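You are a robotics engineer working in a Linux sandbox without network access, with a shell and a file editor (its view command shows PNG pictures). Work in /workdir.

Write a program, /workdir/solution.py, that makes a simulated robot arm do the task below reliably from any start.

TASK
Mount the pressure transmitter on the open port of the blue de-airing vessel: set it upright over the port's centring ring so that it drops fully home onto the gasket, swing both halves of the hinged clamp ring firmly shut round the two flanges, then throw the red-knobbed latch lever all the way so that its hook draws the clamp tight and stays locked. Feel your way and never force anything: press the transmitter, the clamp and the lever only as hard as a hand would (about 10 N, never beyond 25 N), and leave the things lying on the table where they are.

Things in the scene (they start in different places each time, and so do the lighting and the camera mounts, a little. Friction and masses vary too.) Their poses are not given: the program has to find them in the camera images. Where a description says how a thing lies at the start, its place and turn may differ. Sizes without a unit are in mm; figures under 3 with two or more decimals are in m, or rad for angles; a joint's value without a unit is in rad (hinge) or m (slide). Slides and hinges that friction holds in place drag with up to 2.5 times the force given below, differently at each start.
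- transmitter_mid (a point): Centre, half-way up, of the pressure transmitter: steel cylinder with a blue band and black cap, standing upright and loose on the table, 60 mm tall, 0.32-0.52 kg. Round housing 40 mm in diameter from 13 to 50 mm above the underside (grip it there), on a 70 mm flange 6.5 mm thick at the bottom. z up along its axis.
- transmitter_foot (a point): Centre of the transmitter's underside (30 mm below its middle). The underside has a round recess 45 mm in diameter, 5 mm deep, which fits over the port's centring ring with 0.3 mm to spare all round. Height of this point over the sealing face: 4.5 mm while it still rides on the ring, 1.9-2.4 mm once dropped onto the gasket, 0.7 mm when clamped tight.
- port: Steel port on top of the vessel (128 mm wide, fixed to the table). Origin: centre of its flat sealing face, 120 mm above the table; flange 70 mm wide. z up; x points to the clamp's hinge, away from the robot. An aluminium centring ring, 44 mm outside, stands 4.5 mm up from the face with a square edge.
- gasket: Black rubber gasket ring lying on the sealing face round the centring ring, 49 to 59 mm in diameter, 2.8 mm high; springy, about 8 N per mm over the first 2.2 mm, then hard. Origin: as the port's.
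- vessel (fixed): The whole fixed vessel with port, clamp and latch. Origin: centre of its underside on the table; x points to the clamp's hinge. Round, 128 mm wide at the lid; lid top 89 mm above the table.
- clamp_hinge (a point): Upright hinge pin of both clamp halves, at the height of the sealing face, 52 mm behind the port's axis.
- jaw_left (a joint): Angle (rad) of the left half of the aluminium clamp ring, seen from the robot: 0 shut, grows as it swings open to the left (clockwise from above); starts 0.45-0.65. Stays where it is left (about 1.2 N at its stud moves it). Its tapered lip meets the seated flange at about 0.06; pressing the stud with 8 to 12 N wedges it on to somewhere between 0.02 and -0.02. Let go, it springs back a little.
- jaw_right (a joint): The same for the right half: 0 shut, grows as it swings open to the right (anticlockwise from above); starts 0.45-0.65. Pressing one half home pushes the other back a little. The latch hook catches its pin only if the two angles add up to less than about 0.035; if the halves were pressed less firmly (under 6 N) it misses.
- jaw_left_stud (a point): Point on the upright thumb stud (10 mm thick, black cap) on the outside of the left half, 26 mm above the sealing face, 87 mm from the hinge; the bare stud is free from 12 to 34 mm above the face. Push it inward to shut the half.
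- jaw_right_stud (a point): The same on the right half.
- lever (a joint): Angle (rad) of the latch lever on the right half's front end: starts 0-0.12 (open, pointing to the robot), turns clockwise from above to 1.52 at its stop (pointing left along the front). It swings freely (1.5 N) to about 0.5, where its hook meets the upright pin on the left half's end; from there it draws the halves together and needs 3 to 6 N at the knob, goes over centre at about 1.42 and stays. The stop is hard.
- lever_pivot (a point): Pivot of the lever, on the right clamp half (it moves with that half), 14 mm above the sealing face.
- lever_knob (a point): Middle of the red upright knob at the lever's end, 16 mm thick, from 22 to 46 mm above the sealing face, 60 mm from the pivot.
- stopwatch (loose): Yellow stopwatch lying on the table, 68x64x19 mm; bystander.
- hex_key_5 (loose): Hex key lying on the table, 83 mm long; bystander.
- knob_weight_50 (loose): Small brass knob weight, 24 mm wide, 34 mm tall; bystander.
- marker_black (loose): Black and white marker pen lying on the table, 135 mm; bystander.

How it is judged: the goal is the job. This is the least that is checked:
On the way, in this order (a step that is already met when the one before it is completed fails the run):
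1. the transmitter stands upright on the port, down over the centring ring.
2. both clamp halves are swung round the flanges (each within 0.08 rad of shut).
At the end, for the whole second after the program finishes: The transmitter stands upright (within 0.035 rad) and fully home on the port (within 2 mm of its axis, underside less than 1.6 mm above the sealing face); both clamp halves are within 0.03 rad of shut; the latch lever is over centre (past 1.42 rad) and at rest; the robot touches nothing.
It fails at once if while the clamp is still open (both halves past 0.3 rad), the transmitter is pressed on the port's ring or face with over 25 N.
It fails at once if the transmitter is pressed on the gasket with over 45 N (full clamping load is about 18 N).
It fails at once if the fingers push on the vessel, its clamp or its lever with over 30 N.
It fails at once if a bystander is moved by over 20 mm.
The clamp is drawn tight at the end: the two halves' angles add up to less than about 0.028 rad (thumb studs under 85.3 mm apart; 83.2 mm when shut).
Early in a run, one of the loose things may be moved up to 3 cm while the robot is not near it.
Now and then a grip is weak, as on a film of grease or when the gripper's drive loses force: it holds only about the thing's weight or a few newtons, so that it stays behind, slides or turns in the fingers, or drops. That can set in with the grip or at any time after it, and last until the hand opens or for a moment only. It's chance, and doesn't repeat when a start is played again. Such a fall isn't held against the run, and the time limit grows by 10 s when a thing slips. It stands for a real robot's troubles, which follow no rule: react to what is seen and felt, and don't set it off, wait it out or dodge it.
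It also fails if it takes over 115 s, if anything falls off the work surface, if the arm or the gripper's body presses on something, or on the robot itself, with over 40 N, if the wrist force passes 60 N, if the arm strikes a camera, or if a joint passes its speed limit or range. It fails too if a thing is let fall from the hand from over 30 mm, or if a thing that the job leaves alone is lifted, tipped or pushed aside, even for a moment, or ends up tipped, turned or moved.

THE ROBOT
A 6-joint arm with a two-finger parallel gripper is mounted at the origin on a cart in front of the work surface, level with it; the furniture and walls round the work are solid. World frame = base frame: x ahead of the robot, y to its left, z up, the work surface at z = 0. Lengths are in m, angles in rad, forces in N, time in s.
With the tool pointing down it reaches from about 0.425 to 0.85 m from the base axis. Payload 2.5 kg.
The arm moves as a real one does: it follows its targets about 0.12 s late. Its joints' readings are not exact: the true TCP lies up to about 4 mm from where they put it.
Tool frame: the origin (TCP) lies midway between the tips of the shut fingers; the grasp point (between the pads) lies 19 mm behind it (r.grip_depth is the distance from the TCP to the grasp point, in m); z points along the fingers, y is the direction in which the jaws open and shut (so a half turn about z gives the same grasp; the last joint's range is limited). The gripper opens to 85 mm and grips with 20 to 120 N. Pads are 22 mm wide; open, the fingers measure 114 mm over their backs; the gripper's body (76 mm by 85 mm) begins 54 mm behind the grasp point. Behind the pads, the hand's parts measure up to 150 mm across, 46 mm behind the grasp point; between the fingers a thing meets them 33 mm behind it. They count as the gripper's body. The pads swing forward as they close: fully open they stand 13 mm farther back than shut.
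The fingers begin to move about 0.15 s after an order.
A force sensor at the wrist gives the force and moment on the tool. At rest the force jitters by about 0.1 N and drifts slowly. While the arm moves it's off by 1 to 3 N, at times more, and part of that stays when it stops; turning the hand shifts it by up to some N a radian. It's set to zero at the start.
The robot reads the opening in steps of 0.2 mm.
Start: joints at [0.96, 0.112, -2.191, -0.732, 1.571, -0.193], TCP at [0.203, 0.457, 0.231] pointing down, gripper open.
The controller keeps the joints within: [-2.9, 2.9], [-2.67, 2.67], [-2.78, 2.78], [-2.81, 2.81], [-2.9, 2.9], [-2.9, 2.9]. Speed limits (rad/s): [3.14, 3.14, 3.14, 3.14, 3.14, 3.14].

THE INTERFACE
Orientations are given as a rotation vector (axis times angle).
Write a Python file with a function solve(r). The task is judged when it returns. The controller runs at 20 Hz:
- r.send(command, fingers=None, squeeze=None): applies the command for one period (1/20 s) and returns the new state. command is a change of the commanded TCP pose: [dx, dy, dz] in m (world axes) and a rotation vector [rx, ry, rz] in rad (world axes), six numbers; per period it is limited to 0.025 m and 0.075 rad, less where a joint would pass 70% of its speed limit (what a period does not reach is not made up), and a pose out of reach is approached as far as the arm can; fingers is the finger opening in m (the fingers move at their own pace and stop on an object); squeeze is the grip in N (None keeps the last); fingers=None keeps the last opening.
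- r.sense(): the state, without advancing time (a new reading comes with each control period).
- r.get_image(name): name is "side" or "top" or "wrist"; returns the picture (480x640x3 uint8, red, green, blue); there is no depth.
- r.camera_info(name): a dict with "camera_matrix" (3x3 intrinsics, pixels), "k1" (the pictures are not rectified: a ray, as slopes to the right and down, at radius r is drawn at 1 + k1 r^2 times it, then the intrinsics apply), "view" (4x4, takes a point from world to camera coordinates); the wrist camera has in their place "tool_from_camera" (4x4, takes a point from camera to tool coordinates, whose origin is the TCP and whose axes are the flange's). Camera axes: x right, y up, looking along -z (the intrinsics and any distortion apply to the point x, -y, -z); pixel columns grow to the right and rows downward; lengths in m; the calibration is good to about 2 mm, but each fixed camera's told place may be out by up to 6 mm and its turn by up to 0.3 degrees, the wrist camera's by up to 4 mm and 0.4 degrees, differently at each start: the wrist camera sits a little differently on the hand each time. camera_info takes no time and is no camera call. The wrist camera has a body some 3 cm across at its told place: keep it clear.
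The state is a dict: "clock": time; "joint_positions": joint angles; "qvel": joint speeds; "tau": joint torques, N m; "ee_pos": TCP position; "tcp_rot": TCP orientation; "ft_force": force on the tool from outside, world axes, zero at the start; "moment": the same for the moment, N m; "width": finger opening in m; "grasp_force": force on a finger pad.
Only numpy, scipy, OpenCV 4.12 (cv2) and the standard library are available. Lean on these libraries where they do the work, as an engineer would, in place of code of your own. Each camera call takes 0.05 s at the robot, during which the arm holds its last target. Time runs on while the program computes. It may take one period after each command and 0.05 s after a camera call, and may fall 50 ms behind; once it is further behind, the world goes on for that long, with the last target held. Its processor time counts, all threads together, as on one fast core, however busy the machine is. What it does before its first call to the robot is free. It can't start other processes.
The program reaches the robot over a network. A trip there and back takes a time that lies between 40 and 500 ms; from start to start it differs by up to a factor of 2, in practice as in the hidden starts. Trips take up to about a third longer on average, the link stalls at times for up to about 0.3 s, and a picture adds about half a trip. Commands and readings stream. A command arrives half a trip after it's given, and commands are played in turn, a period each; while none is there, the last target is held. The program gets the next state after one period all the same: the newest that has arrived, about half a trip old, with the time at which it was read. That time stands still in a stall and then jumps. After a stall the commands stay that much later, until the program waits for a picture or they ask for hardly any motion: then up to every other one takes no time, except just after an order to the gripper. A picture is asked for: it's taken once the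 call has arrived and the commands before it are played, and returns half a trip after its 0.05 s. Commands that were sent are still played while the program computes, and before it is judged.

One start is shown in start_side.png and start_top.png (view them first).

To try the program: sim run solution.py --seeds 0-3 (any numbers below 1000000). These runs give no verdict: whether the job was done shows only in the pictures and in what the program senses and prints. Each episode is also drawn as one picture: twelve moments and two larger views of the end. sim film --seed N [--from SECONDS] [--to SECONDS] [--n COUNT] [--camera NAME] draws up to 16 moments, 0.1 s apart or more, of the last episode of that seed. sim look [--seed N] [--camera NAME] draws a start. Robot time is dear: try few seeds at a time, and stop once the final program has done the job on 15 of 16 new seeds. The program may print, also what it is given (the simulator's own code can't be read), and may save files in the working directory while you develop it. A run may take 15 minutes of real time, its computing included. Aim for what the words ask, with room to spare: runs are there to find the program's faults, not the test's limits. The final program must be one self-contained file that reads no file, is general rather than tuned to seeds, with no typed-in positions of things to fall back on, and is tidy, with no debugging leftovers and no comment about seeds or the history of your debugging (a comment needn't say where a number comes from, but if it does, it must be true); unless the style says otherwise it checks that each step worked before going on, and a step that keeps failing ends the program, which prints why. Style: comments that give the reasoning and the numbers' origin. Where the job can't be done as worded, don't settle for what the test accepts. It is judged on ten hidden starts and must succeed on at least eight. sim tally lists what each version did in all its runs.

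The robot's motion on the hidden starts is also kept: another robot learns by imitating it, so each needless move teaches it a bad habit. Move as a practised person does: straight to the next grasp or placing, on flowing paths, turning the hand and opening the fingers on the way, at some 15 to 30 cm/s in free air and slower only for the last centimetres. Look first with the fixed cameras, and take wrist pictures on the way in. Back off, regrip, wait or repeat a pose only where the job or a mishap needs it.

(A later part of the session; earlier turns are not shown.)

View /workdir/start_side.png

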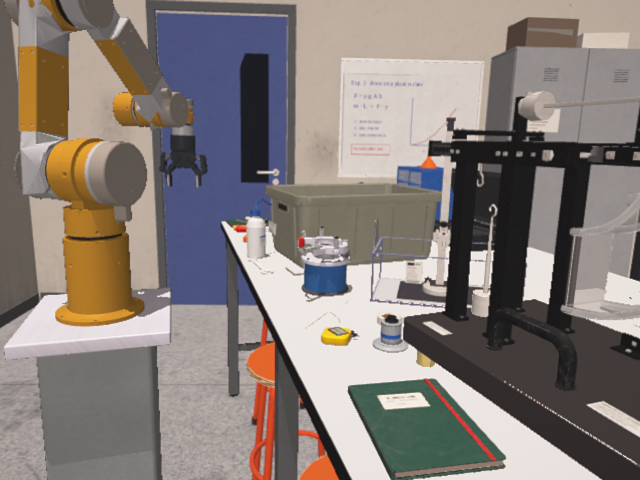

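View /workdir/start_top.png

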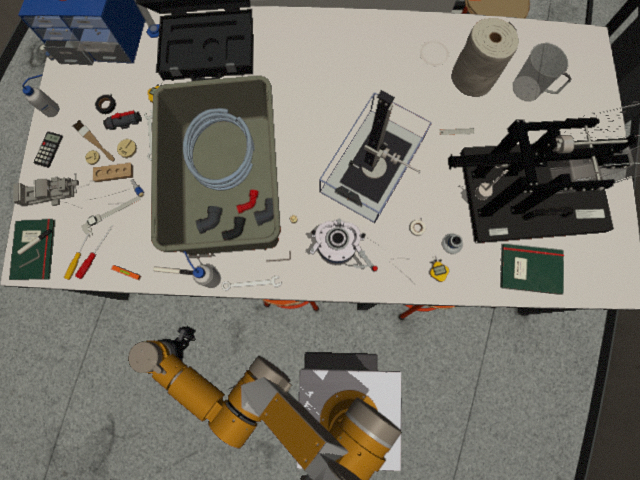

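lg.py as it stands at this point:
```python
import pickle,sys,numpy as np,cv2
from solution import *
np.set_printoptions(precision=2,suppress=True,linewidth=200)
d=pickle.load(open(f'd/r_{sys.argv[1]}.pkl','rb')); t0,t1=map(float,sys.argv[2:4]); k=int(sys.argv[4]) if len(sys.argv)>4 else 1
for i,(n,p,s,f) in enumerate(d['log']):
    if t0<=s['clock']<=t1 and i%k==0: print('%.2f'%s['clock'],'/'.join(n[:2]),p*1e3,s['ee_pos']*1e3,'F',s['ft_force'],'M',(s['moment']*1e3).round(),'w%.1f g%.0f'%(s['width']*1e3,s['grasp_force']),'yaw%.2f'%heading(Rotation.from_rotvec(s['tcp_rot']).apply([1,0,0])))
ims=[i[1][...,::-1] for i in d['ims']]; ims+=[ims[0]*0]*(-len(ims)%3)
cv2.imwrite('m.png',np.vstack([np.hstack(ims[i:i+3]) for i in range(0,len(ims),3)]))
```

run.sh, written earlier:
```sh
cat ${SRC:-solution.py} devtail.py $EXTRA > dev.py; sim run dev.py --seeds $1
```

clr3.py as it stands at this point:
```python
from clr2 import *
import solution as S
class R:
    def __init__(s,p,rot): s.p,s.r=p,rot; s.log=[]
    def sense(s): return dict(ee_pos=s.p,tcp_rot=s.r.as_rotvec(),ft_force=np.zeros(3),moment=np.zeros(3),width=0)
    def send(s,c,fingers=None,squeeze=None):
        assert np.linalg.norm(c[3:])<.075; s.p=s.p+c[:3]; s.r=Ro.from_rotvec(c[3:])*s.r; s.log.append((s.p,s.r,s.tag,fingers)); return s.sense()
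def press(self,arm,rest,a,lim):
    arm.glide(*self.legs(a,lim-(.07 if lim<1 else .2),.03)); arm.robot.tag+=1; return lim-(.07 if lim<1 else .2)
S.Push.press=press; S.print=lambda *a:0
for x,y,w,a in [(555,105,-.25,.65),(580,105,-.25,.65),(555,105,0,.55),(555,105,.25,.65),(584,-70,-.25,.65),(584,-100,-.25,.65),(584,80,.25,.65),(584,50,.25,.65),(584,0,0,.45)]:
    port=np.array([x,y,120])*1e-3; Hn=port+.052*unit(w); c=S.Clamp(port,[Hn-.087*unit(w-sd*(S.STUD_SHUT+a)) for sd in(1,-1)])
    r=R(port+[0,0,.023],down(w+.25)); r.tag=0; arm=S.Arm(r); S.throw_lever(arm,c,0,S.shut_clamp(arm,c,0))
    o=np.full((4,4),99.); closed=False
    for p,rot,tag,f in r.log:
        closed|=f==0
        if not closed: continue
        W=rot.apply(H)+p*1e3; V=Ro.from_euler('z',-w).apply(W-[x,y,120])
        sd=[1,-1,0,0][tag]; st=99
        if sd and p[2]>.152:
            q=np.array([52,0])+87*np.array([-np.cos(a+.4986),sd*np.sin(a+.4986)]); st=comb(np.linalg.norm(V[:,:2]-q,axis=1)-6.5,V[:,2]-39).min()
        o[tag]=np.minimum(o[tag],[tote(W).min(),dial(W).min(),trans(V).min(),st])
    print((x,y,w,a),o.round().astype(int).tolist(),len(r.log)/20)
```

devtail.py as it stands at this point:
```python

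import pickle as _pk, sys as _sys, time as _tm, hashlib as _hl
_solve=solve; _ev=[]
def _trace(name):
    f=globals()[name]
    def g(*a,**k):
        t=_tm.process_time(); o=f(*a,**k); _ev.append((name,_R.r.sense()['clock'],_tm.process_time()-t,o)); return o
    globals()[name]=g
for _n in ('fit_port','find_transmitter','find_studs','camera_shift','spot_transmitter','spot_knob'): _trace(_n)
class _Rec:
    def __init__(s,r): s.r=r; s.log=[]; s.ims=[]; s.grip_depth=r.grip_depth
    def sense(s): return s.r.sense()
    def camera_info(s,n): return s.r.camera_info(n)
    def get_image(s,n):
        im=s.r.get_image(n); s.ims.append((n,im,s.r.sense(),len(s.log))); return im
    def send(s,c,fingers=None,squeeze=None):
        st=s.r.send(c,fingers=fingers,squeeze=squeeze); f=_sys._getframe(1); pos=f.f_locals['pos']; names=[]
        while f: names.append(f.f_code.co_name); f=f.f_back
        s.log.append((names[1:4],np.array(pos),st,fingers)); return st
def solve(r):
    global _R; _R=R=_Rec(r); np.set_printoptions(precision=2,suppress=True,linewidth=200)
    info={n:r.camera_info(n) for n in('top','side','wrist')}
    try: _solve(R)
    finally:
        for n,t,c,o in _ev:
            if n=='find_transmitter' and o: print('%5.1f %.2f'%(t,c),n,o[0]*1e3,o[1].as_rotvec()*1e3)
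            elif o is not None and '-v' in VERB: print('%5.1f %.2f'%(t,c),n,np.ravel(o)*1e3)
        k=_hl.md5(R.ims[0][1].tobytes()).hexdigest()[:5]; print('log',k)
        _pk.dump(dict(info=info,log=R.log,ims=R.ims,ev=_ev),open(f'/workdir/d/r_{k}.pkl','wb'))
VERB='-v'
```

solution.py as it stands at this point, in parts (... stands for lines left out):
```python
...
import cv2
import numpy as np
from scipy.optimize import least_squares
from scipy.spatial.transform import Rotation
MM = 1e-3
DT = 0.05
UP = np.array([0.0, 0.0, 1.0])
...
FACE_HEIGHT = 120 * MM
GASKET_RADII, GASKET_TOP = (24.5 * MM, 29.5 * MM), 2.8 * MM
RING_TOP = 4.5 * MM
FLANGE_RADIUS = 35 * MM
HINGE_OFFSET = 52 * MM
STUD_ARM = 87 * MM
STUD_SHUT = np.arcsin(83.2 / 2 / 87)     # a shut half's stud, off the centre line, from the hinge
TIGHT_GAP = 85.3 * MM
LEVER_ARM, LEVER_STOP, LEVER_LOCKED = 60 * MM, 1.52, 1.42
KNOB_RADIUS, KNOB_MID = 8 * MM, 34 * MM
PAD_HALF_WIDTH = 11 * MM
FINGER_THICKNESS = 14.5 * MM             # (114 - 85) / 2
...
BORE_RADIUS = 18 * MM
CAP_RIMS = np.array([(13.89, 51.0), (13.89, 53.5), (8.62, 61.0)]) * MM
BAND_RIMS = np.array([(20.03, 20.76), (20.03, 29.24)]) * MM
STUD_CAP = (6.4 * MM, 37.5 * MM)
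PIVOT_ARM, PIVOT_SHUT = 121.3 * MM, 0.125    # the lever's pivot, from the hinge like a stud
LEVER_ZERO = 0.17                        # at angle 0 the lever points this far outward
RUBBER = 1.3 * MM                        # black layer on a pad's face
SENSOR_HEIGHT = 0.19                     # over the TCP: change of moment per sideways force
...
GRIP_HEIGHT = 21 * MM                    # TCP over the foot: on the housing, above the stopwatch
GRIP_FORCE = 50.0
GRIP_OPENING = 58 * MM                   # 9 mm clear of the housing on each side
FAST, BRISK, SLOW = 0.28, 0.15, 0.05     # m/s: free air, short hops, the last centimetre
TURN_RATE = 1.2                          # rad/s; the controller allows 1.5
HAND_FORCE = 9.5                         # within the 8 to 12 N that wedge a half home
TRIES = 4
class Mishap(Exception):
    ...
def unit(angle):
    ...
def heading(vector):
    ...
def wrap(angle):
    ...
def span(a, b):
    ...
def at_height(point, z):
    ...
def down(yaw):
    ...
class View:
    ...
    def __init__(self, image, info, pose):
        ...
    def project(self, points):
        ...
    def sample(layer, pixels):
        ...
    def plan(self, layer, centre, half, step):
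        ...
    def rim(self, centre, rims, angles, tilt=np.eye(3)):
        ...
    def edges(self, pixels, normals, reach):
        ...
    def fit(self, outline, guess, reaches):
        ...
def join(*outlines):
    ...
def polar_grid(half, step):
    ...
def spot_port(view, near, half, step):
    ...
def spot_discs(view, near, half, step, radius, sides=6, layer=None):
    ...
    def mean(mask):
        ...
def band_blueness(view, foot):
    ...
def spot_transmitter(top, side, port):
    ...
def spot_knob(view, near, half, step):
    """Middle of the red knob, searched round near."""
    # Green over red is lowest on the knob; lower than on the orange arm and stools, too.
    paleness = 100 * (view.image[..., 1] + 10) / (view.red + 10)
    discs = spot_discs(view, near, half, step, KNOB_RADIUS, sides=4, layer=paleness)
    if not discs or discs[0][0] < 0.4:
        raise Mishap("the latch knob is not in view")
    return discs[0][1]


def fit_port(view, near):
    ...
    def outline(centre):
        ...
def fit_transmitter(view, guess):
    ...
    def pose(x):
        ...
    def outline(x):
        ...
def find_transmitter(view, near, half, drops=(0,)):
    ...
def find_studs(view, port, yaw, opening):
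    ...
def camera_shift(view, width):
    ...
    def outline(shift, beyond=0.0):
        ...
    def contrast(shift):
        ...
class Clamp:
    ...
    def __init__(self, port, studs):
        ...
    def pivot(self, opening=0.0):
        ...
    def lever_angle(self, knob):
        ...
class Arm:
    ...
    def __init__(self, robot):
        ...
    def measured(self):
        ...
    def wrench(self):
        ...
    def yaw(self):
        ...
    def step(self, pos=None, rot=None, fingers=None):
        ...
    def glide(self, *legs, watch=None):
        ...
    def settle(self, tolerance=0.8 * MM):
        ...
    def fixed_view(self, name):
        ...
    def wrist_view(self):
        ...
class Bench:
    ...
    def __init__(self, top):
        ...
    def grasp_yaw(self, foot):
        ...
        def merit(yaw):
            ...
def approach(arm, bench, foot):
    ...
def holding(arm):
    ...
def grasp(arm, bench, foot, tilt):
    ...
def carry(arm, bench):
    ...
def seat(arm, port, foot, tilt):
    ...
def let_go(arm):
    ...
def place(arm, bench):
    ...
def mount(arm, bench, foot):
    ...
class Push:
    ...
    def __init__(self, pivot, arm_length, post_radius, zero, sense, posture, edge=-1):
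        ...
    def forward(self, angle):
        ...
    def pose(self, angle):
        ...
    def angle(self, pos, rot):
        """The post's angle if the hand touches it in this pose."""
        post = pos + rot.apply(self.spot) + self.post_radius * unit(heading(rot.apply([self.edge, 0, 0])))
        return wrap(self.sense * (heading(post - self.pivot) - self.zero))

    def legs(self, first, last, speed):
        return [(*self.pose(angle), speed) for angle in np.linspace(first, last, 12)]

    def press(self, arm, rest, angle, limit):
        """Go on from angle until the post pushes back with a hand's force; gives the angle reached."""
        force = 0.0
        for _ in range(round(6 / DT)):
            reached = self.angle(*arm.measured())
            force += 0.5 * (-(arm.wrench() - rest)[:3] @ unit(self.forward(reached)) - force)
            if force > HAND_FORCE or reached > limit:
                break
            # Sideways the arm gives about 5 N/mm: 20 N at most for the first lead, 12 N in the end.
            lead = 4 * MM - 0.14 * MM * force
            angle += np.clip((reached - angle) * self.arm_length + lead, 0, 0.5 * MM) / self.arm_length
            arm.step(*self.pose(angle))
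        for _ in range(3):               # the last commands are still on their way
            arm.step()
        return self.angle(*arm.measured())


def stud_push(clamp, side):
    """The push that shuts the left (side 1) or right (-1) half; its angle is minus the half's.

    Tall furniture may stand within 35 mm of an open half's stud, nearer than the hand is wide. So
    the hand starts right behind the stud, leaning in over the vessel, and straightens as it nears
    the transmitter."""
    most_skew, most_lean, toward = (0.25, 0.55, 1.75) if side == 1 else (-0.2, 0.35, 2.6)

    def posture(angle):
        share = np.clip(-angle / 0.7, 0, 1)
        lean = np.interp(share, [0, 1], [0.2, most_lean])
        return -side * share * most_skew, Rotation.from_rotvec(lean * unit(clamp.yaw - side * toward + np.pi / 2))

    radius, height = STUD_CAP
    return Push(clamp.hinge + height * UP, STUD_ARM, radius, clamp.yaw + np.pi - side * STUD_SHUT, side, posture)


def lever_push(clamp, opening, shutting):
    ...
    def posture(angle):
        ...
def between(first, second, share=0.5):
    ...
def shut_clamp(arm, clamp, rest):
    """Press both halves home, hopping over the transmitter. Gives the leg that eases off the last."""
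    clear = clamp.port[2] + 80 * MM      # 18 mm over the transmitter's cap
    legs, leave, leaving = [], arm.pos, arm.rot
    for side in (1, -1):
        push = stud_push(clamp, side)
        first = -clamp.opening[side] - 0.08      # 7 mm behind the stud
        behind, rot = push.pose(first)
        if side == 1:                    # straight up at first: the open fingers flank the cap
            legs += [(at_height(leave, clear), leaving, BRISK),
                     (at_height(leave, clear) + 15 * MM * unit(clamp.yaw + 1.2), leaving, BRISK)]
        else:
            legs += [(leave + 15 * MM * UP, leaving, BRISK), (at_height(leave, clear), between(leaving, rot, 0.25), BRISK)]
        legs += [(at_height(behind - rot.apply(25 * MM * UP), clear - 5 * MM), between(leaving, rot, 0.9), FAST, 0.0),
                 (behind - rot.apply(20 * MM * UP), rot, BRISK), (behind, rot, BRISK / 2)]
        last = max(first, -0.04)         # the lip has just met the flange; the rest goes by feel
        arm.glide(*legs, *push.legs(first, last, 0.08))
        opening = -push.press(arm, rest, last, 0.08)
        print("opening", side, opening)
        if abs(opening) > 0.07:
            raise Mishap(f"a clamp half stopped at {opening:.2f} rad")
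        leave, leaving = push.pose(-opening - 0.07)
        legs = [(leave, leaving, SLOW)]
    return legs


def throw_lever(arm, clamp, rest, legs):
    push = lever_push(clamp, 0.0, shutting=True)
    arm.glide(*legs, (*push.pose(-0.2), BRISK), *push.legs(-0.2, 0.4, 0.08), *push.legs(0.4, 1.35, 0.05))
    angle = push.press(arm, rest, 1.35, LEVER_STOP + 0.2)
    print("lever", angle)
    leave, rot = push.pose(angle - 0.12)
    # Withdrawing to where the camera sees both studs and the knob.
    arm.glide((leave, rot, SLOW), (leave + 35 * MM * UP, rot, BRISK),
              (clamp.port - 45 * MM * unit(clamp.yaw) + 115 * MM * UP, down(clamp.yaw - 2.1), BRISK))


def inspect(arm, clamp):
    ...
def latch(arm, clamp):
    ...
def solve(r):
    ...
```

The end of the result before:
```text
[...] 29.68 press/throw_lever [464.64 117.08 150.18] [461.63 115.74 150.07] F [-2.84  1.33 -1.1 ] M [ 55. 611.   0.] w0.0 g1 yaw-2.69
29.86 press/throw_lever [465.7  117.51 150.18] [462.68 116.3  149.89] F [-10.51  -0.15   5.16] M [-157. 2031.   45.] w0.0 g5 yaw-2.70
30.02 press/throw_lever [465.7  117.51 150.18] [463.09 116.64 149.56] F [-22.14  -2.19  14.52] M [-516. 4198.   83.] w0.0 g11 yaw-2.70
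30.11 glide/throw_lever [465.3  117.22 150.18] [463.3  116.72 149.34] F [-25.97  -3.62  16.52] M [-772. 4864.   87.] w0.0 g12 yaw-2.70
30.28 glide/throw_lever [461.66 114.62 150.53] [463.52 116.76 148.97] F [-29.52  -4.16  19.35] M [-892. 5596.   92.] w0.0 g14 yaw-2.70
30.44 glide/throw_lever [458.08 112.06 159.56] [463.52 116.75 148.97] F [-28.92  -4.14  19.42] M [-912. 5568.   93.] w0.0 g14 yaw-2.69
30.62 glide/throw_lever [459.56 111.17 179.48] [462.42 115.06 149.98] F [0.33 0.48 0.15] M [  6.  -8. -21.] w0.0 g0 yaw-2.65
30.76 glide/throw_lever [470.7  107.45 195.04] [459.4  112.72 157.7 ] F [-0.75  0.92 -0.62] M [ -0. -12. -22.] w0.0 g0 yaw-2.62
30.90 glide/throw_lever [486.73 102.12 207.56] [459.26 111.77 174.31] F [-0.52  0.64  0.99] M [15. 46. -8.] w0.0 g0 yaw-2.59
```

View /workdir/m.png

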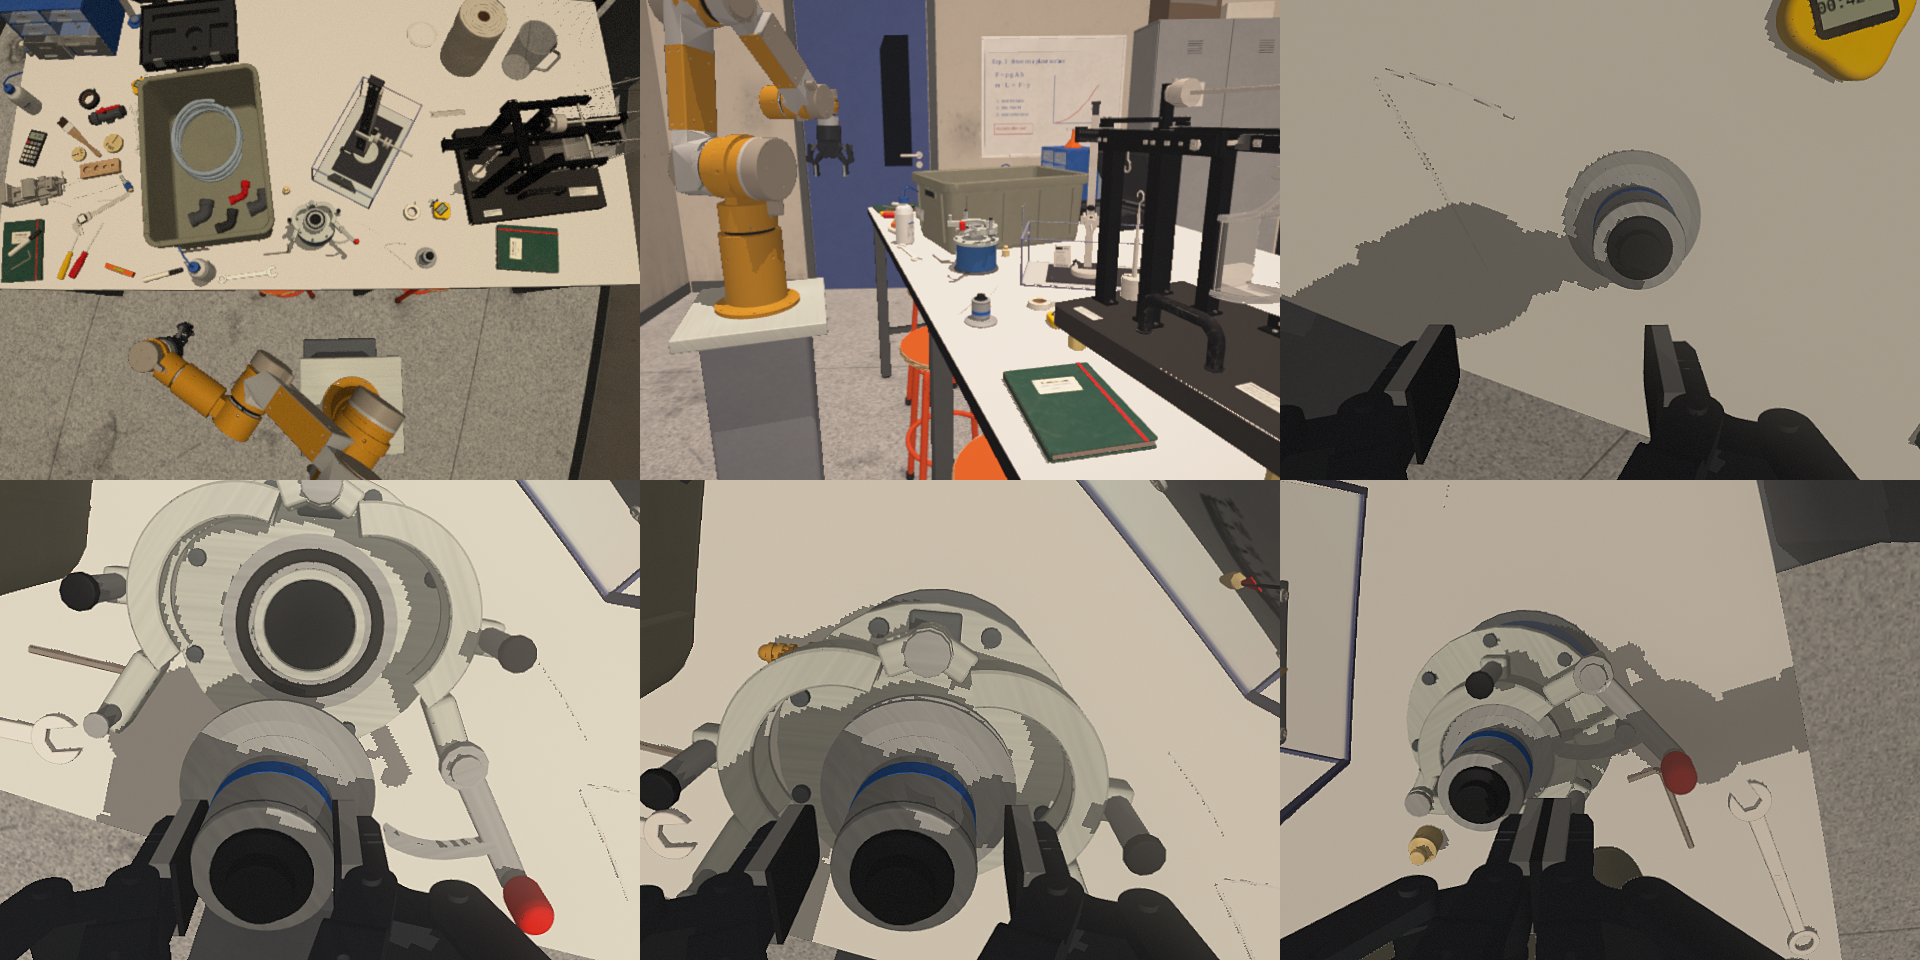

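```bash
cd /workdir; python3 - <<'E'
s=open('solution.py').read()
a=s.index("    def press(self"); b=s.index("def stud_push(")
s=s[:a]+'''    def press(self, arm, rest, angle, limit):
        """Go on from angle until the post pushes back with a hand's force; gives the angle reached."""
        # The arm's stiffness this way, if the fingers slide on the post and if they stick.
        aside = self.forward(angle) - heading(arm.pos)
        shares = np.array([np.cos(aside), np.sin(aside)]) ** 2
        sliding, sticking = 1 / (shares @ (1 / STIFFNESS)), np.sqrt(shares @ STIFFNESS ** 2)
        force = 0.0
        for _ in range(round(8 / DT)):
            reached = self.angle(*arm.measured())
            force += 0.5 * (-(arm.wrench() - rest)[:3] @ unit(self.forward(reached)) - force)
            if force > HAND_FORCE or reached > limit:
                break
            # The give under the present load, and so much more as would make 14 N at a hard stop.
            # The least step, 0.5 mm/s, builds the force up where the arm is softer than reckoned.
            lead = force / sliding + (14 - force) / sticking
            angle += np.clip((reached - angle) * self.arm_length + lead, 0.025 * MM, 0.5 * MM) / self.arm_length
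            arm.step(*self.pose(angle))
        return reached


'''+s[b:]
s=s.replace("\n# Chosen.\n","STIFFNESS = np.array([11.5, 3.3]) / MM   # N/m of the arm, along and across its reach, in contact\n\n# Chosen.\n")
s=s.replace("last = max(first, -0.04)         # the lip has just met the flange; the rest goes by feel","last = max(first, -0.015)        # short of any firm resistance; the rest goes by feel")
a=s.index("def throw_lever(")
s=s[:a]+'''def throw_lever(arm, clamp, rest, legs, angle):
    """Swing the lever from the given angle to its stop, after flowing through legs."""
    push = lever_push(clamp, 0.0, shutting=True)
    first, last = angle - 0.2, LEVER_STOP - 0.06     # 12 mm behind the knob, 4 mm before the stop
    arm.glide(*legs, (*push.pose(first), BRISK), *push.legs(first, last, 0.06))
    reached = push.press(arm, rest, last, LEVER_STOP + 0.15)
    print("lever", reached)
    arm.glide((*push.pose(reached - 0.1), SLOW), *withdrawal(clamp, *push.pose(reached - 0.1)))


def open_lever(arm, clamp, opening, angle):
    """Swing a lever whose hook has missed back to its start."""
    push = lever_push(clamp, opening, shutting=False)
    # Only 4 mm behind the knob, as the left stud is close.
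    behind, rot = push.pose(-angle - 0.07)
    leave, leaving = push.pose(-0.1)
    arm.glide((at_height(behind, clamp.port[2] + 80 * MM), rot, BRISK), (behind, rot, SLOW),
              *push.legs(-angle - 0.07, -0.1, 0.06), (at_height(leave, clamp.port[2] + 80 * MM), leaving, BRISK))


def withdrawal(clamp, pos, rot):
    """Legs up to where the camera sees both studs and the knob past the fingers."""
    rot = down(heading(rot.apply([1, 0, 0])))
    studs = [clamp.hinge - STUD_ARM * unit(clamp.yaw + side * STUD_SHUT) for side in (1, -1)]
    ahead = rot.apply([1, 0, 0])
    middle = np.mean(studs, axis=0)
    lookout = middle + (min((stud - middle) @ ahead for stud in studs) - 5 * MM) * ahead + 115 * MM * UP
    return [(at_height(pos, clamp.port[2] + 75 * MM), rot, BRISK), (lookout, rot, BRISK)]


def latch(arm, clamp):
    """Shut the clamp and throw the lever, until a picture shows it tight and locked."""
    rest = arm.wrench()
    throw_lever(arm, clamp, rest, shut_clamp(arm, clamp, rest), 0.0)
    for tries_left in reversed(range(TRIES - 1)):
        view = arm.wrist_view()
        seen = Clamp(clamp.port, find_studs(view, clamp.port, clamp.yaw, 0.0))
        lever = seen.lever_angle(spot_knob(view, clamp.pivot() + KNOB_MID * UP, 0.08, MM))
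        print(f"studs {seen.gap / MM:.1f} mm apart, lever at {lever:.2f} rad")
        if seen.gap < TIGHT_GAP and lever > LEVER_LOCKED + 0.03:
            return
        if not tries_left:
            raise Mishap("the latch does not draw the clamp tight and lock")
        if lever > 0.3:
            open_lever(arm, clamp, seen.opening[-1], lever)
        arm.glide((clamp.port + 90 * MM * UP, down(clamp.yaw), FAST))
        clamp.opening = seen.opening
        rest = arm.settle()
        throw_lever(arm, clamp, rest, shut_clamp(arm, clamp, rest), 0.0)


def solve(r):
    cv2.setNumThreads(1)
    arm = Arm(r)
    try:
        top, side = arm.fixed_view("top"), arm.fixed_view("side")
        bench = Bench(top)
        latch(arm, mount(arm, bench, spot_transmitter(top, side, bench.port)))
        print("Done: the transmitter is mounted and the clamp is locked.")
    except Mishap as mishap:
        print("Stopped:", mishap)
'''
# knob: the top camera's blur can wash the red out
s=s.replace("    if not discs or discs[0][0] < 0.4:","    if not discs:")
open('solution.py','w').write(s)
E
sed -i 's/S.shut_clamp(arm,c,0))/S.shut_clamp(arm,c,0),0)/' clr3.py; python3 clr3.py | head -4; python3 geo3.py | grep -E "knob|^ .(20|71)\."; sed -i "s/VERB='-v'/VERB=''/; s/elif o is not None and '-v' in VERB/elif n in ('fit_port','camera_shift')/" devtail.py; bash run.sh 1-4
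```

```text
(555, 105, -0.25, 0.65) [[11, 80, 6, 6], [18, 77, 6, 5], [51, 99, 10, 99], [51, 99, 18, 99]] 11.1
(580, 105, -0.25, 0.65) [[12, 66, 6, 6], [15, 55, 6, 5], [33, 94, 10, 99], [33, 99, 18, 99]] 11.1
(555, 105, 0, 0.55) [[10, 94, 6, 5], [26, 69, 6, 5], [73, 99, 10, 99], [73, 99, 18, 99]] 10.85
(555, 105, 0.25, 0.65) [[8, 96, 6, 6], [38, 46, 6, 5], [95, 97, 10, 99], [86, 99, 18, 99]] 11.1
 [20.     0.552 -0.088 -0.031  0.147  0.465 -0.371  0.168  0.3  ]
 [71.     0.532  0.025 -0.075  0.139  0.473 -0.29   0.211  0.2  ]
seed 1: ran (32.74 s, 0.28 s of it while the program computed)
  peaks (forces smoothed over 0.04 s; joint_speed as a share of its limit): {'wrist_N': 21.59, 'joint_speed': 0.38}
  printed:
    opening 1 -0.025251497371141518
    opening -1 -0.03506123507073866
    lever 1.5483193175680219
    studs 83.5 mm apart, lever at 1.50 rad
    Done: the transmitter is mounted and the clamp is locked.
      4.6 0.06 camera_shift [1.92 2.54 0.  ]
      4.7 0.18 find_transmitter [ 482.45 -268.12    1.41] [0. 0. 0.]
      9.4 0.13 find_transmitter [512.89  93.53 158.98] [0. 0. 0.]
      9.4 0.08 fit_port [567.72  99.99 121.1 ]
     13.6 0.09 find_transmitter [567.84 100.05 123.33] [0. 0. 0.]
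    log 02252
seed 2: ran (26.13 s, 0.5 s of it while the program computed)
  peaks (forces smoothed over 0.04 s; joint_speed as a share of its limit): {'wrist_N': 6.02, 'joint_speed': 0.42}
  printed:
    Stopped: the transmitter did not drop over the centring ring
      5.0 0.09 camera_shift [ 3.26 -0.59  0.  ]
      5.1 0.15 find_transmitter [ 613.59 -299.28    1.49] [0. 0. 0.]
      9.4 0.11 find_transmitter [ 436.28 -100.39  158.26] [0. 0. 0.]
      9.4 0.06 fit_port [ 481.05 -102.29  119.57]
    log bcd8e
seed 3: ran (34.89 s, 0.5 s of it while the program computed)
  peaks (forces smoothed over 0.04 s; joint_speed as a share of its limit): {'wrist_N': 25.04, 'joint_speed': 0.38}
  printed:
    opening 1 -0.024705317907835145
    opening -1 -0.04539110992425677
    lever 1.5464308615822677
    studs 83.5 mm apart, lever at 1.53 rad
    Done: the transmitter is mounted and the clamp is locked.
      5.1 0.05 camera_shift [ 0.04 -0.26  0.  ]
      5.2 0.10 find_transmitter [ 485.72 -387.4     1.82] [0. 0. 0.]
      9.6 0.10 find_transmitter [476.6  -91.38 159.82] [0. 0. 0.]
      9.6 0.08 fit_port [525.5  -79.83 122.09]
     16.4 0.11 find_transmitter [525.8  -79.82 124.07] [0. 0. 0.]
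    log fd41c
seed 4: ran (34.71 s, 0.5 s of it while the program computed)
  peaks (forces smoothed over 0.04 s; joint_speed as a share of its limit): {'wrist_N': 16.63, 'joint_speed': 0.39}
  printed:
    opening 1 -0.012485124118792879
    opening -1 -0.027515762922963205
    lever 1.5543270568289467
    studs 83.9 mm apart, lever at 1.52 rad
    Done: the transmitter is mounted and the clamp is locked.
      5.3 0.05 camera_shift [-0.24 -0.19  0.  ]
      5.3 0.10 find_transmitter [ 531.   -336.39   -1.49] [0. 0. 0.]
     10.1 0.10 find_transmitter [516.98 -27.86 158.35] [0. 0. 0.]
     10.1 0.08 fit_port [577.27 -30.74 117.09]
     14.6 0.15 find_transmitter [577.47 -30.93 119.68] [0. 0. 0.]
    log 07538
seed 1 drawn, picture: /workdir/pics/film_11_1.png
seed 2 drawn, picture: /workdir/pics/film_11_2.png
seed 3 drawn, picture: /workdir/pics/film_11_3.png
seed 4 drawn, picture: /workdir/pics/film_11_4.png
4 run
```

```bash
cd /workdir; python3 lg.py bcd8e 10.5 19 4; echo; python3 lg.py fd41c 11.2 16 3; echo; python3 lg.py fd41c 28.5 32 2
```

View /workdir/m.png

```text
10.58 glide/seat [ 481.2  -102.43  149.16] [ 482.28 -102.53  156.09] F [ 0.3  -0.59 -3.13] M [-17. -12. -12.] w38.4 g51 yaw0.06
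10.81 settle/seat [ 481.2  -102.43  149.16] [ 481.99 -102.41  150.9 ] F [-0.03 -0.23 -3.41] M [-14.  20.  10.] w38.4 g51 yaw0.06
11.03 settle/seat [ 481.2  -102.43  149.16] [ 482.04 -102.43  150.18] F [ 0.02 -0.55 -3.4 ] M [ 7. 14. -3.] w38.4 g51 yaw0.06
11.18 settle/seat [ 481.2  -102.43  149.16] [ 481.96 -102.41  150.09] F [-0.01 -0.46 -3.32] M [ 5. 20.  5.] w38.4 g51 yaw0.06
11.43 settle/seat [ 481.2  -102.43  149.16] [ 481.88 -102.38  149.94] F [-0.09 -0.29 -3.19] M [-7. 15.  8.] w38.4 g51 yaw0.06
11.58 settle/seat [ 481.2  -102.43  149.16] [ 481.87 -102.37  149.91] F [-0.   -0.52 -3.39] M [-6. 20. -7.] w38.4 g51 yaw0.06
11.82 settle/seat [ 481.2  -102.43  149.16] [ 481.85 -102.36  149.89] F [-0.11 -0.52 -3.2 ] M [-4. 21.  4.] w38.4 g51 yaw0.06
12.02 settle/seat [ 481.2  -102.43  149.16] [ 481.85 -102.36  149.89] F [-0.1  -0.47 -3.29] M [ 2. 19. -4.] w38.4 g51 yaw0.06
12.22 settle/seat [ 481.2  -102.43  149.16] [ 481.85 -102.36  149.89] F [-0.06 -0.51 -3.32] M [-6. 31. 13.] w38.4 g51 yaw0.06
12.41 settle/seat [ 481.2  -102.43  149.16] [ 481.85 -102.36  149.89] F [-0.15 -0.44 -3.29] M [-6. 15. -2.] w38.4 g51 yaw0.06
12.63 settle/seat [ 481.2  -102.43  149.16] [ 481.87 -102.25  149.89] F [-0.03 -0.65 -3.25] M [ 1. 13.  1.] w38.4 g51 yaw0.06
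12.83 seat/place [ 481.01 -102.48  148.99] [ 481.88 -102.24  149.89] F [-0.06 -0.47 -3.17] M [-1. 26. -0.] w38.4 g51 yaw0.06
13.03 seat/place [ 480.82 -102.53  148.98] [ 481.78 -102.2   149.72] F [-0.06 -0.44 -3.42] M [-6. 26. -2.] w38.4 g51 yaw0.06
13.22 seat/place [ 480.69 -102.61  148.71] [ 481.6  -102.11  149.59] F [-0.1  -0.43 -3.32] M [-10.  15.  -3.] w38.4 g51 yaw0.06
13.40 seat/place [ 480.59 -102.7   148.65] [ 481.51 -102.08  149.58] F [-0.06 -0.53 -3.15] M [-2. 19.  5.] w38.4 g51 yaw0.06
13.62 seat/place [ 480.51 -102.8   148.68] [ 481.42 -102.25  149.51] F [ 0.03 -0.56 -3.16] M [-11.   7.  22.] w38.4 g51 yaw0.06
13.82 seat/place [ 480.48 -102.82  148.45] [ 481.22 -102.54  149.35] F [ 0.18 -0.4  -3.34] M [-1. 29. -2.] w38.4 g51 yaw0.06
14.03 seat/place [ 480.49 -102.77  148.36] [ 481.16 -102.71  149.33] F [-0.   -0.35 -3.45] M [-6. 13.  5.] w38.4 g51 yaw0.06
14.21 seat/place [ 480.5  -102.68  148.28] [ 481.11 -102.71  149.15] F [ 0.12 -0.28 -3.45] M [-3. 18.  7.] w38.4 g51 yaw0.06
14.43 seat/place [ 480.54 -102.6   148.14] [ 481.17 -102.74  149.17] F [ 0.14 -0.24 -3.45] M [-4.  5.  7.] w38.4 g51 yaw0.06
14.60 seat/place [ 480.53 -102.51  148.23] [ 481.19 -102.76  149.03] F [ 0.07 -0.   -3.33] M [-13.  21.   7.] w38.4 g51 yaw0.06
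14.83 seat/place [ 480.55 -102.43  147.94] [ 481.13 -102.73  148.88] F [ 0.   -0.13 -3.42] M [-7. 30.  2.] w38.4 g51 yaw0.06
15.02 seat/place [ 480.57 -102.35  147.97] [ 481.13 -102.72  148.85] F [-0.13 -0.09 -3.43] M [-4. 21. -7.] w38.4 g51 yaw0.06
15.22 seat/place [ 480.6  -102.27  147.76] [ 481.1  -102.51  148.63] F [-0.11  0.03 -3.45] M [-11.  23.   6.] w38.4 g51 yaw0.06
15.43 seat/place [ 480.62 -102.27  147.72] [ 481.26 -102.27  148.69] F [-0.01 -0.02 -3.13] M [-9. 14. -2.] w38.4 g51 yaw0.06
15.62 seat/place [ 480.61 -102.33  147.56] [ 481.27 -102.19  148.45] F [-0.16  0.08 -3.09] M [-5. 10.  2.] w38.4 g51 yaw0.06
15.83 seat/place [ 480.59 -102.39  147.56] [ 481.27 -102.18  148.45] F [-0.17 -0.01 -3.07] M [-29.  22.  -3.] w38.4 g51 yaw0.06
16.03 seat/place [ 480.55 -102.47  147.5 ] [ 481.37 -102.16  148.37] F [-0.2   0.03 -2.76] M [-14.  19. -13.] w38.4 g51 yaw0.06
16.22 seat/place [ 480.52 -102.55  147.45] [ 481.31 -102.13  148.32] F [-0.17  0.04 -2.69] M [-12.   2.   3.] w38.4 g51 yaw0.06
16.42 seat/place [ 480.49 -102.63  147.47] [ 481.33 -102.14  148.33] F [-0.15  0.08 -2.62] M [-8. 14. -4.] w38.4 g51 yaw0.06
16.61 seat/place [ 480.46 -102.71  147.37] [ 481.3  -102.12  148.23] F [ 0.    0.14 -2.64] M [-24.  -7.   3.] w38.4 g51 yaw0.06
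16.79 seat/place [ 480.44 -102.79  147.36] [ 481.26 -102.2   148.21] F [ 0.03  0.06 -2.58] M [ 34. -21.  -2.] w38.4 g51 yaw0.06
17.02 seat/place [ 480.43 -102.84  147.31] [ 481.17 -102.45  148.12] F [ 0.22  0.16 -2.42] M [ 68. -32.  11.] w38.4 g51 yaw0.06
17.19 seat/place [ 480.44 -102.82  147.24] [ 481.18 -102.54  148.09] F [-0.14  0.37 -2.44] M [104.  -9.   6.] w38.4 g51 yaw0.06
17.43 seat/place [ 480.44 -102.78  147.22] [ 481.22 -102.61  148.04] F [-0.45  0.49 -2.14] M [157.  25.  14.] w38.4 g51 yaw0.06
17.62 seat/place [ 480.44 -102.73  147.2 ] [ 481.17 -102.6   148.01] F [-0.17  0.35 -1.94] M [131.   9.   9.] w38.4 g51 yaw0.06
17.82 seat/place [ 480.45 -102.68  147.2 ] [ 481.15 -102.61  148.  ] F [-0.09  0.67 -1.94] M [164. -29.  10.] w38.4 g51 yaw0.06
18.02 seat/place [ 480.46 -102.63  147.2 ] [ 481.13 -102.62  148.  ] F [-0.03  0.66 -1.83] M [188. -46.  14.] w38.4 g51 yaw0.06
18.22 seat/place [ 480.48 -102.57  147.2 ] [ 481.13 -102.63  148.  ] F [ 0.    0.83 -1.73] M [217. -43.  15.] w38.4 g51 yaw0.06
18.43 seat/place [ 480.5  -102.51  147.17] [ 481.13 -102.65  147.94] F [-0.23  0.93 -0.94] M [243. -23.   4.] w38.4 g51 yaw0.06
18.62 seat/place [ 480.5  -102.51  147.18] [ 481.13 -102.65  147.93] F [-0.33  0.86 -0.99] M [242.  -5.  11.] w38.4 g51 yaw0.06
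18.82 seat/place [ 480.5  -102.51  147.19] [ 481.12 -102.65  147.93] F [-0.25  1.11 -0.94] M [264. -10.   7.] w38.4 g51 yaw0.06
18.97 seat/place [ 480.5  -102.51  147.2 ] [ 481.13 -102.62  147.94] F [-0.21  0.98 -1.03] M [200. -15.  23.] w38.4 g51 yaw0.06

11.34 settle/seat [525.81 -79.96 149.82] [526.55 -80.06 150.43] F [ 0.01 -0.3  -4.41] M [-6. 27. -6.] w38.4 g51 yaw0.16
11.49 settle/seat [525.81 -79.96 149.82] [526.48 -80.09 150.38] F [-0.15 -0.37 -4.44] M [-27.  22.   5.] w38.4 g51 yaw0.16
11.59 settle/seat [525.81 -79.96 149.82] [526.46 -80.08 150.32] F [-0.08 -0.2  -4.45] M [-18.  14.  -8.] w38.4 g51 yaw0.16
11.78 settle/seat [525.81 -79.96 149.82] [526.4  -80.08 150.15] F [-0.13 -0.24 -4.47] M [-7. 23. -8.] w38.4 g51 yaw0.16
11.93 seat/place [525.69 -79.94 149.37] [526.4  -80.07 150.15] F [ 0.07 -0.22 -4.53] M [-14.  31.  11.] w38.4 g51 yaw0.16
12.08 seat/place [525.57 -79.91 149.24] [526.4  -80.07 150.16] F [-0.06 -0.19 -4.42] M [-7. 15.  2.] w38.4 g51 yaw0.16
12.23 seat/place [525.46 -79.9  149.02] [526.21 -80.02 149.71] F [-0.19 -0.36 -4.36] M [-8. 32.  5.] w38.4 g51 yaw0.16
12.39 seat/place [525.39 -79.89 148.58] [526.1  -79.96 149.5 ] F [-0.02 -0.14 -4.37] M [-18.  30.  -5.] w38.4 g51 yaw0.16
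12.54 seat/place [525.33 -79.89 148.56] [526.05 -79.95 149.48] F [-0.08 -0.07 -4.46] M [-12.  29. -11.] w38.4 g51 yaw0.16
12.68 seat/place [525.27 -79.89 148.44] [525.99 -79.93 149.12] F [ 0.02 -0.15 -4.54] M [-15.  33. -11.] w38.4 g51 yaw0.16
12.82 seat/place [525.25 -79.9  147.99] [525.88 -79.89 148.88] F [-0.16 -0.29 -4.43] M [-5. 32. -9.] w38.4 g51 yaw0.16
12.99 seat/place [525.23 -79.91 148.  ] [525.9 -79.9 148.9] F [-0.19 -0.19 -4.42] M [-13.  28.   1.] w38.4 g51 yaw0.16
13.09 seat/place [525.21 -79.93 147.89] [525.87 -79.9  148.61] F [-0.29 -0.13 -4.19] M [-28.  38.  -9.] w38.4 g51 yaw0.16
13.29 seat/place [525.2  -79.94 147.58] [525.91 -79.9  148.45] F [-0.28 -0.23 -3.77] M [-17.  40.   1.] w38.4 g51 yaw0.16
13.45 seat/place [525.18 -79.95 147.59] [525.92 -79.9  148.39] F [-0.29 -0.17 -3.54] M [-15.  47. -13.] w38.4 g51 yaw0.17
13.60 seat/place [525.15 -79.96 147.35] [525.98 -79.94 148.13] F [ 0.86 -0.45 -4.2 ] M [ -84. -212.    9.] w38.4 g51 yaw0.16
13.75 seat/place [525.11 -79.96 147.24] [525.96 -79.95 148.09] F [ 1.09 -0.6  -3.78] M [-121. -259.   -6.] w38.4 g51 yaw0.16
13.89 seat/place [525.09 -79.96 147.23] [525.95 -79.96 147.96] F [ 1.2  -0.71 -3.66] M [-138. -280.  -15.] w38.4 g51 yaw0.17
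14.04 seat/place [525.06 -79.96 147.01] [525.94 -79.97 147.82] F [ 1.48 -0.71 -3.29] M [-175. -369.   -1.] w38.4 g51 yaw0.17
14.19 seat/place [525.03 -79.96 146.99] [525.89 -79.97 147.8 ] F [ 1.79 -0.74 -3.17] M [-199. -426.    0.] w38.4 g51 yaw0.17
14.34 seat/place [525.02 -79.96 146.9 ] [525.88 -79.98 147.63] F [ 2.15 -0.84 -3.08] M [-216. -498.   -7.] w38.4 g51 yaw0.17
14.48 seat/place [525.01 -79.95 146.79] [525.85 -79.97 147.57] F [ 2.33 -1.12 -2.87] M [-272. -557.    0.] w38.4 g51 yaw0.17
14.64 seat/place [525.   -79.95 146.78] [525.82 -79.98 147.52] F [ 2.49 -1.29 -2.68] M [-281. -629.   -4.] w38.4 g51 yaw0.17
14.79 seat/place [525.   -79.94 146.61] [525.81 -80.01 147.37] F [ 2.64 -0.94 -2.59] M [-277. -676.    4.] w38.4 g51 yaw0.17
14.93 seat/place [525.   -79.93 146.57] [525.78 -80.02 147.33] F [ 2.86 -1.11 -2.37] M [-257. -712.    0.] w38.4 g51 yaw0.17
14.93 seat/place [525.   -79.93 146.58] [525.78 -80.02 147.33] F [ 2.86 -1.11 -2.37] M [-257. -712.    0.] w38.4 g51 yaw0.17
15.22 seat/place [525.   -79.93 146.43] [525.75 -80.03 147.11] F [ 3.19 -1.44 -2.03] M [-317. -808.   -6.] w38.4 g51 yaw0.17
15.40 seat/place [525.   -79.93 146.36] [525.74 -80.02 147.09] F [ 3.32 -1.47 -1.97] M [-330. -829.   -3.] w38.4 g51 yaw0.17
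15.52 let_go/place [525.   -79.93 146.36] [525.72 -80.03 147.01] F [ 3.79 -1.57 -1.86] M [-353. -906.   -9.] w38.4 g51 yaw0.17
15.68 let_go/place [525.   -79.93 146.36] [525.72 -80.04 146.86] F [ 3.73 -1.63 -1.58] M [-363. -911.    6.] w38.4 g51 yaw0.17
15.84 wrist_view/place [525.   -79.93 146.36] [525.72 -80.04 146.86] F [ 3.88 -1.64 -1.44] M [-372. -931.  -11.] w38.4 g51 yaw0.17
15.97 wrist_view/place [525.   -79.93 146.36] [524.8  -79.67 146.01] F [ 0.16 -0.67  0.05] M [-16.  34. -11.] w55.3 g0 yaw0.17

28.57 glide/throw_lever [397.82 -81.78 151.09] [ 395.2  -102.95  150.79] F [ 1.51 -2.68 -1.93] M [-590. -192.  -28.] w0.0 g1 yaw-1.79
28.69 glide/throw_lever [399.64 -76.09 151.09] [394.91 -96.07 150.78] F [ 0.12 -2.74 -1.29] M [-612. -108.  -17.] w0.0 g1 yaw-1.90
28.79 glide/throw_lever [401.99 -70.6  151.09] [395.26 -90.17 150.76] F [ 0.4  -3.16  0.4 ] M [-593.   12.  -24.] w0.0 g1 yaw-2.00
28.85 glide/throw_lever [404.85 -65.35 151.09] [395.72 -86.75 150.75] F [-1.02 -3.36 -0.37] M [-579.   90.  -13.] w0.0 g1 yaw-2.05
28.98 glide/throw_lever [408.2  -60.4  151.09] [397.34 -79.02 150.78] F [ 0.02 -3.85 -0.35] M [-630.    5.   -1.] w0.0 g1 yaw-2.18
29.09 glide/throw_lever [412.01 -55.79 151.09] [399.17 -72.82 151.01] F [-1.28 -3.17 -1.38] M [-540.  237.   -0.] w0.0 g1 yaw-2.28
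29.18 glide/throw_lever [416.16 -51.61 151.09] [401.2  -68.3  151.03] F [-2.17 -2.68 -2.35] M [-483.  327.   -9.] w0.0 g1 yaw-2.36
29.27 glide/throw_lever [419.58 -48.57 151.09] [403.88 -63.5  150.98] F [-2.38 -1.95  0.02] M [-342.  486.    2.] w0.0 g1 yaw-2.45
29.38 glide/throw_lever [420.99 -47.36 151.09] [407.89 -57.75 150.94] F [-3.29 -0.8   1.15] M [-168.  613.   20.] w-0.0 g2 yaw-2.56
29.48 glide/throw_lever [421.14 -47.23 151.09] [411.85 -53.13 150.92] F [-3.51  0.32  0.66] M [-51. 658.  16.] w-0.0 g2 yaw-2.65
29.58 press/throw_lever [421.19 -47.2  151.09] [415.74 -49.32 150.92] F [-3.68  0.45  0.43] M [  6. 630.  16.] w-0.0 g2 yaw-2.74
29.68 press/throw_lever [421.23 -47.16 151.09] [418.31 -47.1  150.93] F [-2.63  0.05  0.06] M [-19. 563.  12.] w-0.0 g1 yaw-2.79
29.79 press/throw_lever [421.27 -47.13 151.09] [419.44 -46.3  150.95] F [-3.55  0.72  0.07] M [ 94. 632.  13.] w-0.0 g1 yaw-2.81
29.87 press/throw_lever [421.6  -46.9  151.09] [419.98 -46.24 150.92] F [-3.72  1.16  0.29] M [221. 705.  19.] w-0.0 g1 yaw-2.81
29.98 press/throw_lever [421.9  -46.68 151.09] [420.55 -46.45 150.87] F [-3.74  0.95  0.03] M [219. 694.  36.] w-0.0 g1 yaw-2.82
30.07 press/throw_lever [422.26 -46.43 151.09] [420.94 -46.57 150.87] F [-3.69  0.96 -0.16] M [211. 710.  37.] w-0.0 g1 yaw-2.82
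30.19 press/throw_lever [422.51 -46.25 151.09] [421.35 -46.54 150.91] F [-3.48  0.9  -0.42] M [196. 678.  22.] w0.0 g1 yaw-2.82
30.29 press/throw_lever [422.93 -45.97 151.09] [421.83 -46.5  151.  ] F [-3.91  0.58 -1.09] M [199. 691.  28.] w0.0 g1 yaw-2.83
30.38 press/throw_lever [423.36 -45.68 151.09] [422.28 -46.38 151.07] F [-3.42  0.49 -1.28] M [157. 657.  28.] w0.0 g1 yaw-2.83
30.47 press/throw_lever [423.73 -45.43 151.09] [422.6  -46.24 151.12] F [-3.37  0.31 -1.6 ] M [166. 669.  32.] w0.0 g1 yaw-2.84
30.58 press/throw_lever [424.08 -45.2  151.09] [423.1  -46.12 151.26] F [-3.25  0.32 -1.74] M [115. 628.  12.] w0.0 g1 yaw-2.85
30.64 press/throw_lever [424.33 -45.04 151.09] [423.41 -46.02 151.33] F [-3.39  0.17 -1.66] M [ 91. 643.  24.] w0.0 g1 yaw-2.85
30.78 press/throw_lever [425.02 -44.6  151.09] [424.15 -45.74 151.5 ] F [-3.05  0.24 -1.65] M [ 28. 602.  21.] w0.0 g1 yaw-2.86
30.88 press/throw_lever [425.47 -44.32 151.09] [424.58 -45.56 151.59] F [-2.82 -0.07 -1.73] M [ -4. 603.  34.] w0.0 g1 yaw-2.87
30.97 press/throw_lever [425.71 -44.18 151.09] [424.98 -45.4  151.69] F [-2.97  0.01 -1.72] M [-28. 566.  11.] w0.0 g1 yaw-2.87
31.08 press/throw_lever [426.24 -43.86 151.09] [425.41 -45.13 151.69] F [-3.14 -0.16 -1.31] M [-24. 675.  12.] w0.0 g2 yaw-2.88
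31.17 press/throw_lever [426.67 -43.61 151.09] [425.57 -44.91 151.53] F [-7.43 -0.52  2.  ] M [ -34. 1424.   42.] w0.0 g4 yaw-2.89
31.28 press/throw_lever [426.93 -43.46 151.09] [425.7  -44.74 151.41] F [-10.97   0.1    4.78] M [  39. 2057.   56.] w0.0 g5 yaw-2.90
31.38 glide/throw_lever [426.97 -43.44 151.09] [425.81 -44.58 151.31] F [-13.73   0.39   7.04] M [  99. 2652.   64.] w0.0 g7 yaw-2.91
31.47 glide/throw_lever [425.85 -44.18 151.09] [425.91 -44.43 151.22] F [-17.04   0.64   9.74] M [ 165. 3223.   77.] w0.0 g8 yaw-2.91
31.59 glide/throw_lever [423.16 -45.96 152.38] [426.02 -44.29 151.13] F [-20.04   0.78  12.61] M [ 221. 3797.   96.] w0.0 g10 yaw-2.92
31.67 glide/throw_lever [421.   -47.38 159.34] [426.06 -44.22 151.1 ] F [-21.29   0.82  13.53] M [ 244. 4018.  102.] w0.0 g10 yaw-2.92
31.79 glide/throw_lever [420.47 -47.73 172.46] [426.07 -44.33 151.12] F [-20.24   0.28  12.55] M [ 158. 3790.   83.] w0.0 g10 yaw-2.91
31.89 glide/throw_lever [421.48 -48.02 186.7 ] [425.43 -45.05 151.74] F [-1.8  -0.61 -2.82] M [-94. 356.  16.] w0.0 g1 yaw-2.88
31.99 glide/throw_lever [427.28 -49.67 197.59] [423.77 -46.43 156.11] F [-0.07 -0.39 -0.36] M [-22. -13. -11.] w0.0 g0 yaw-2.83
```

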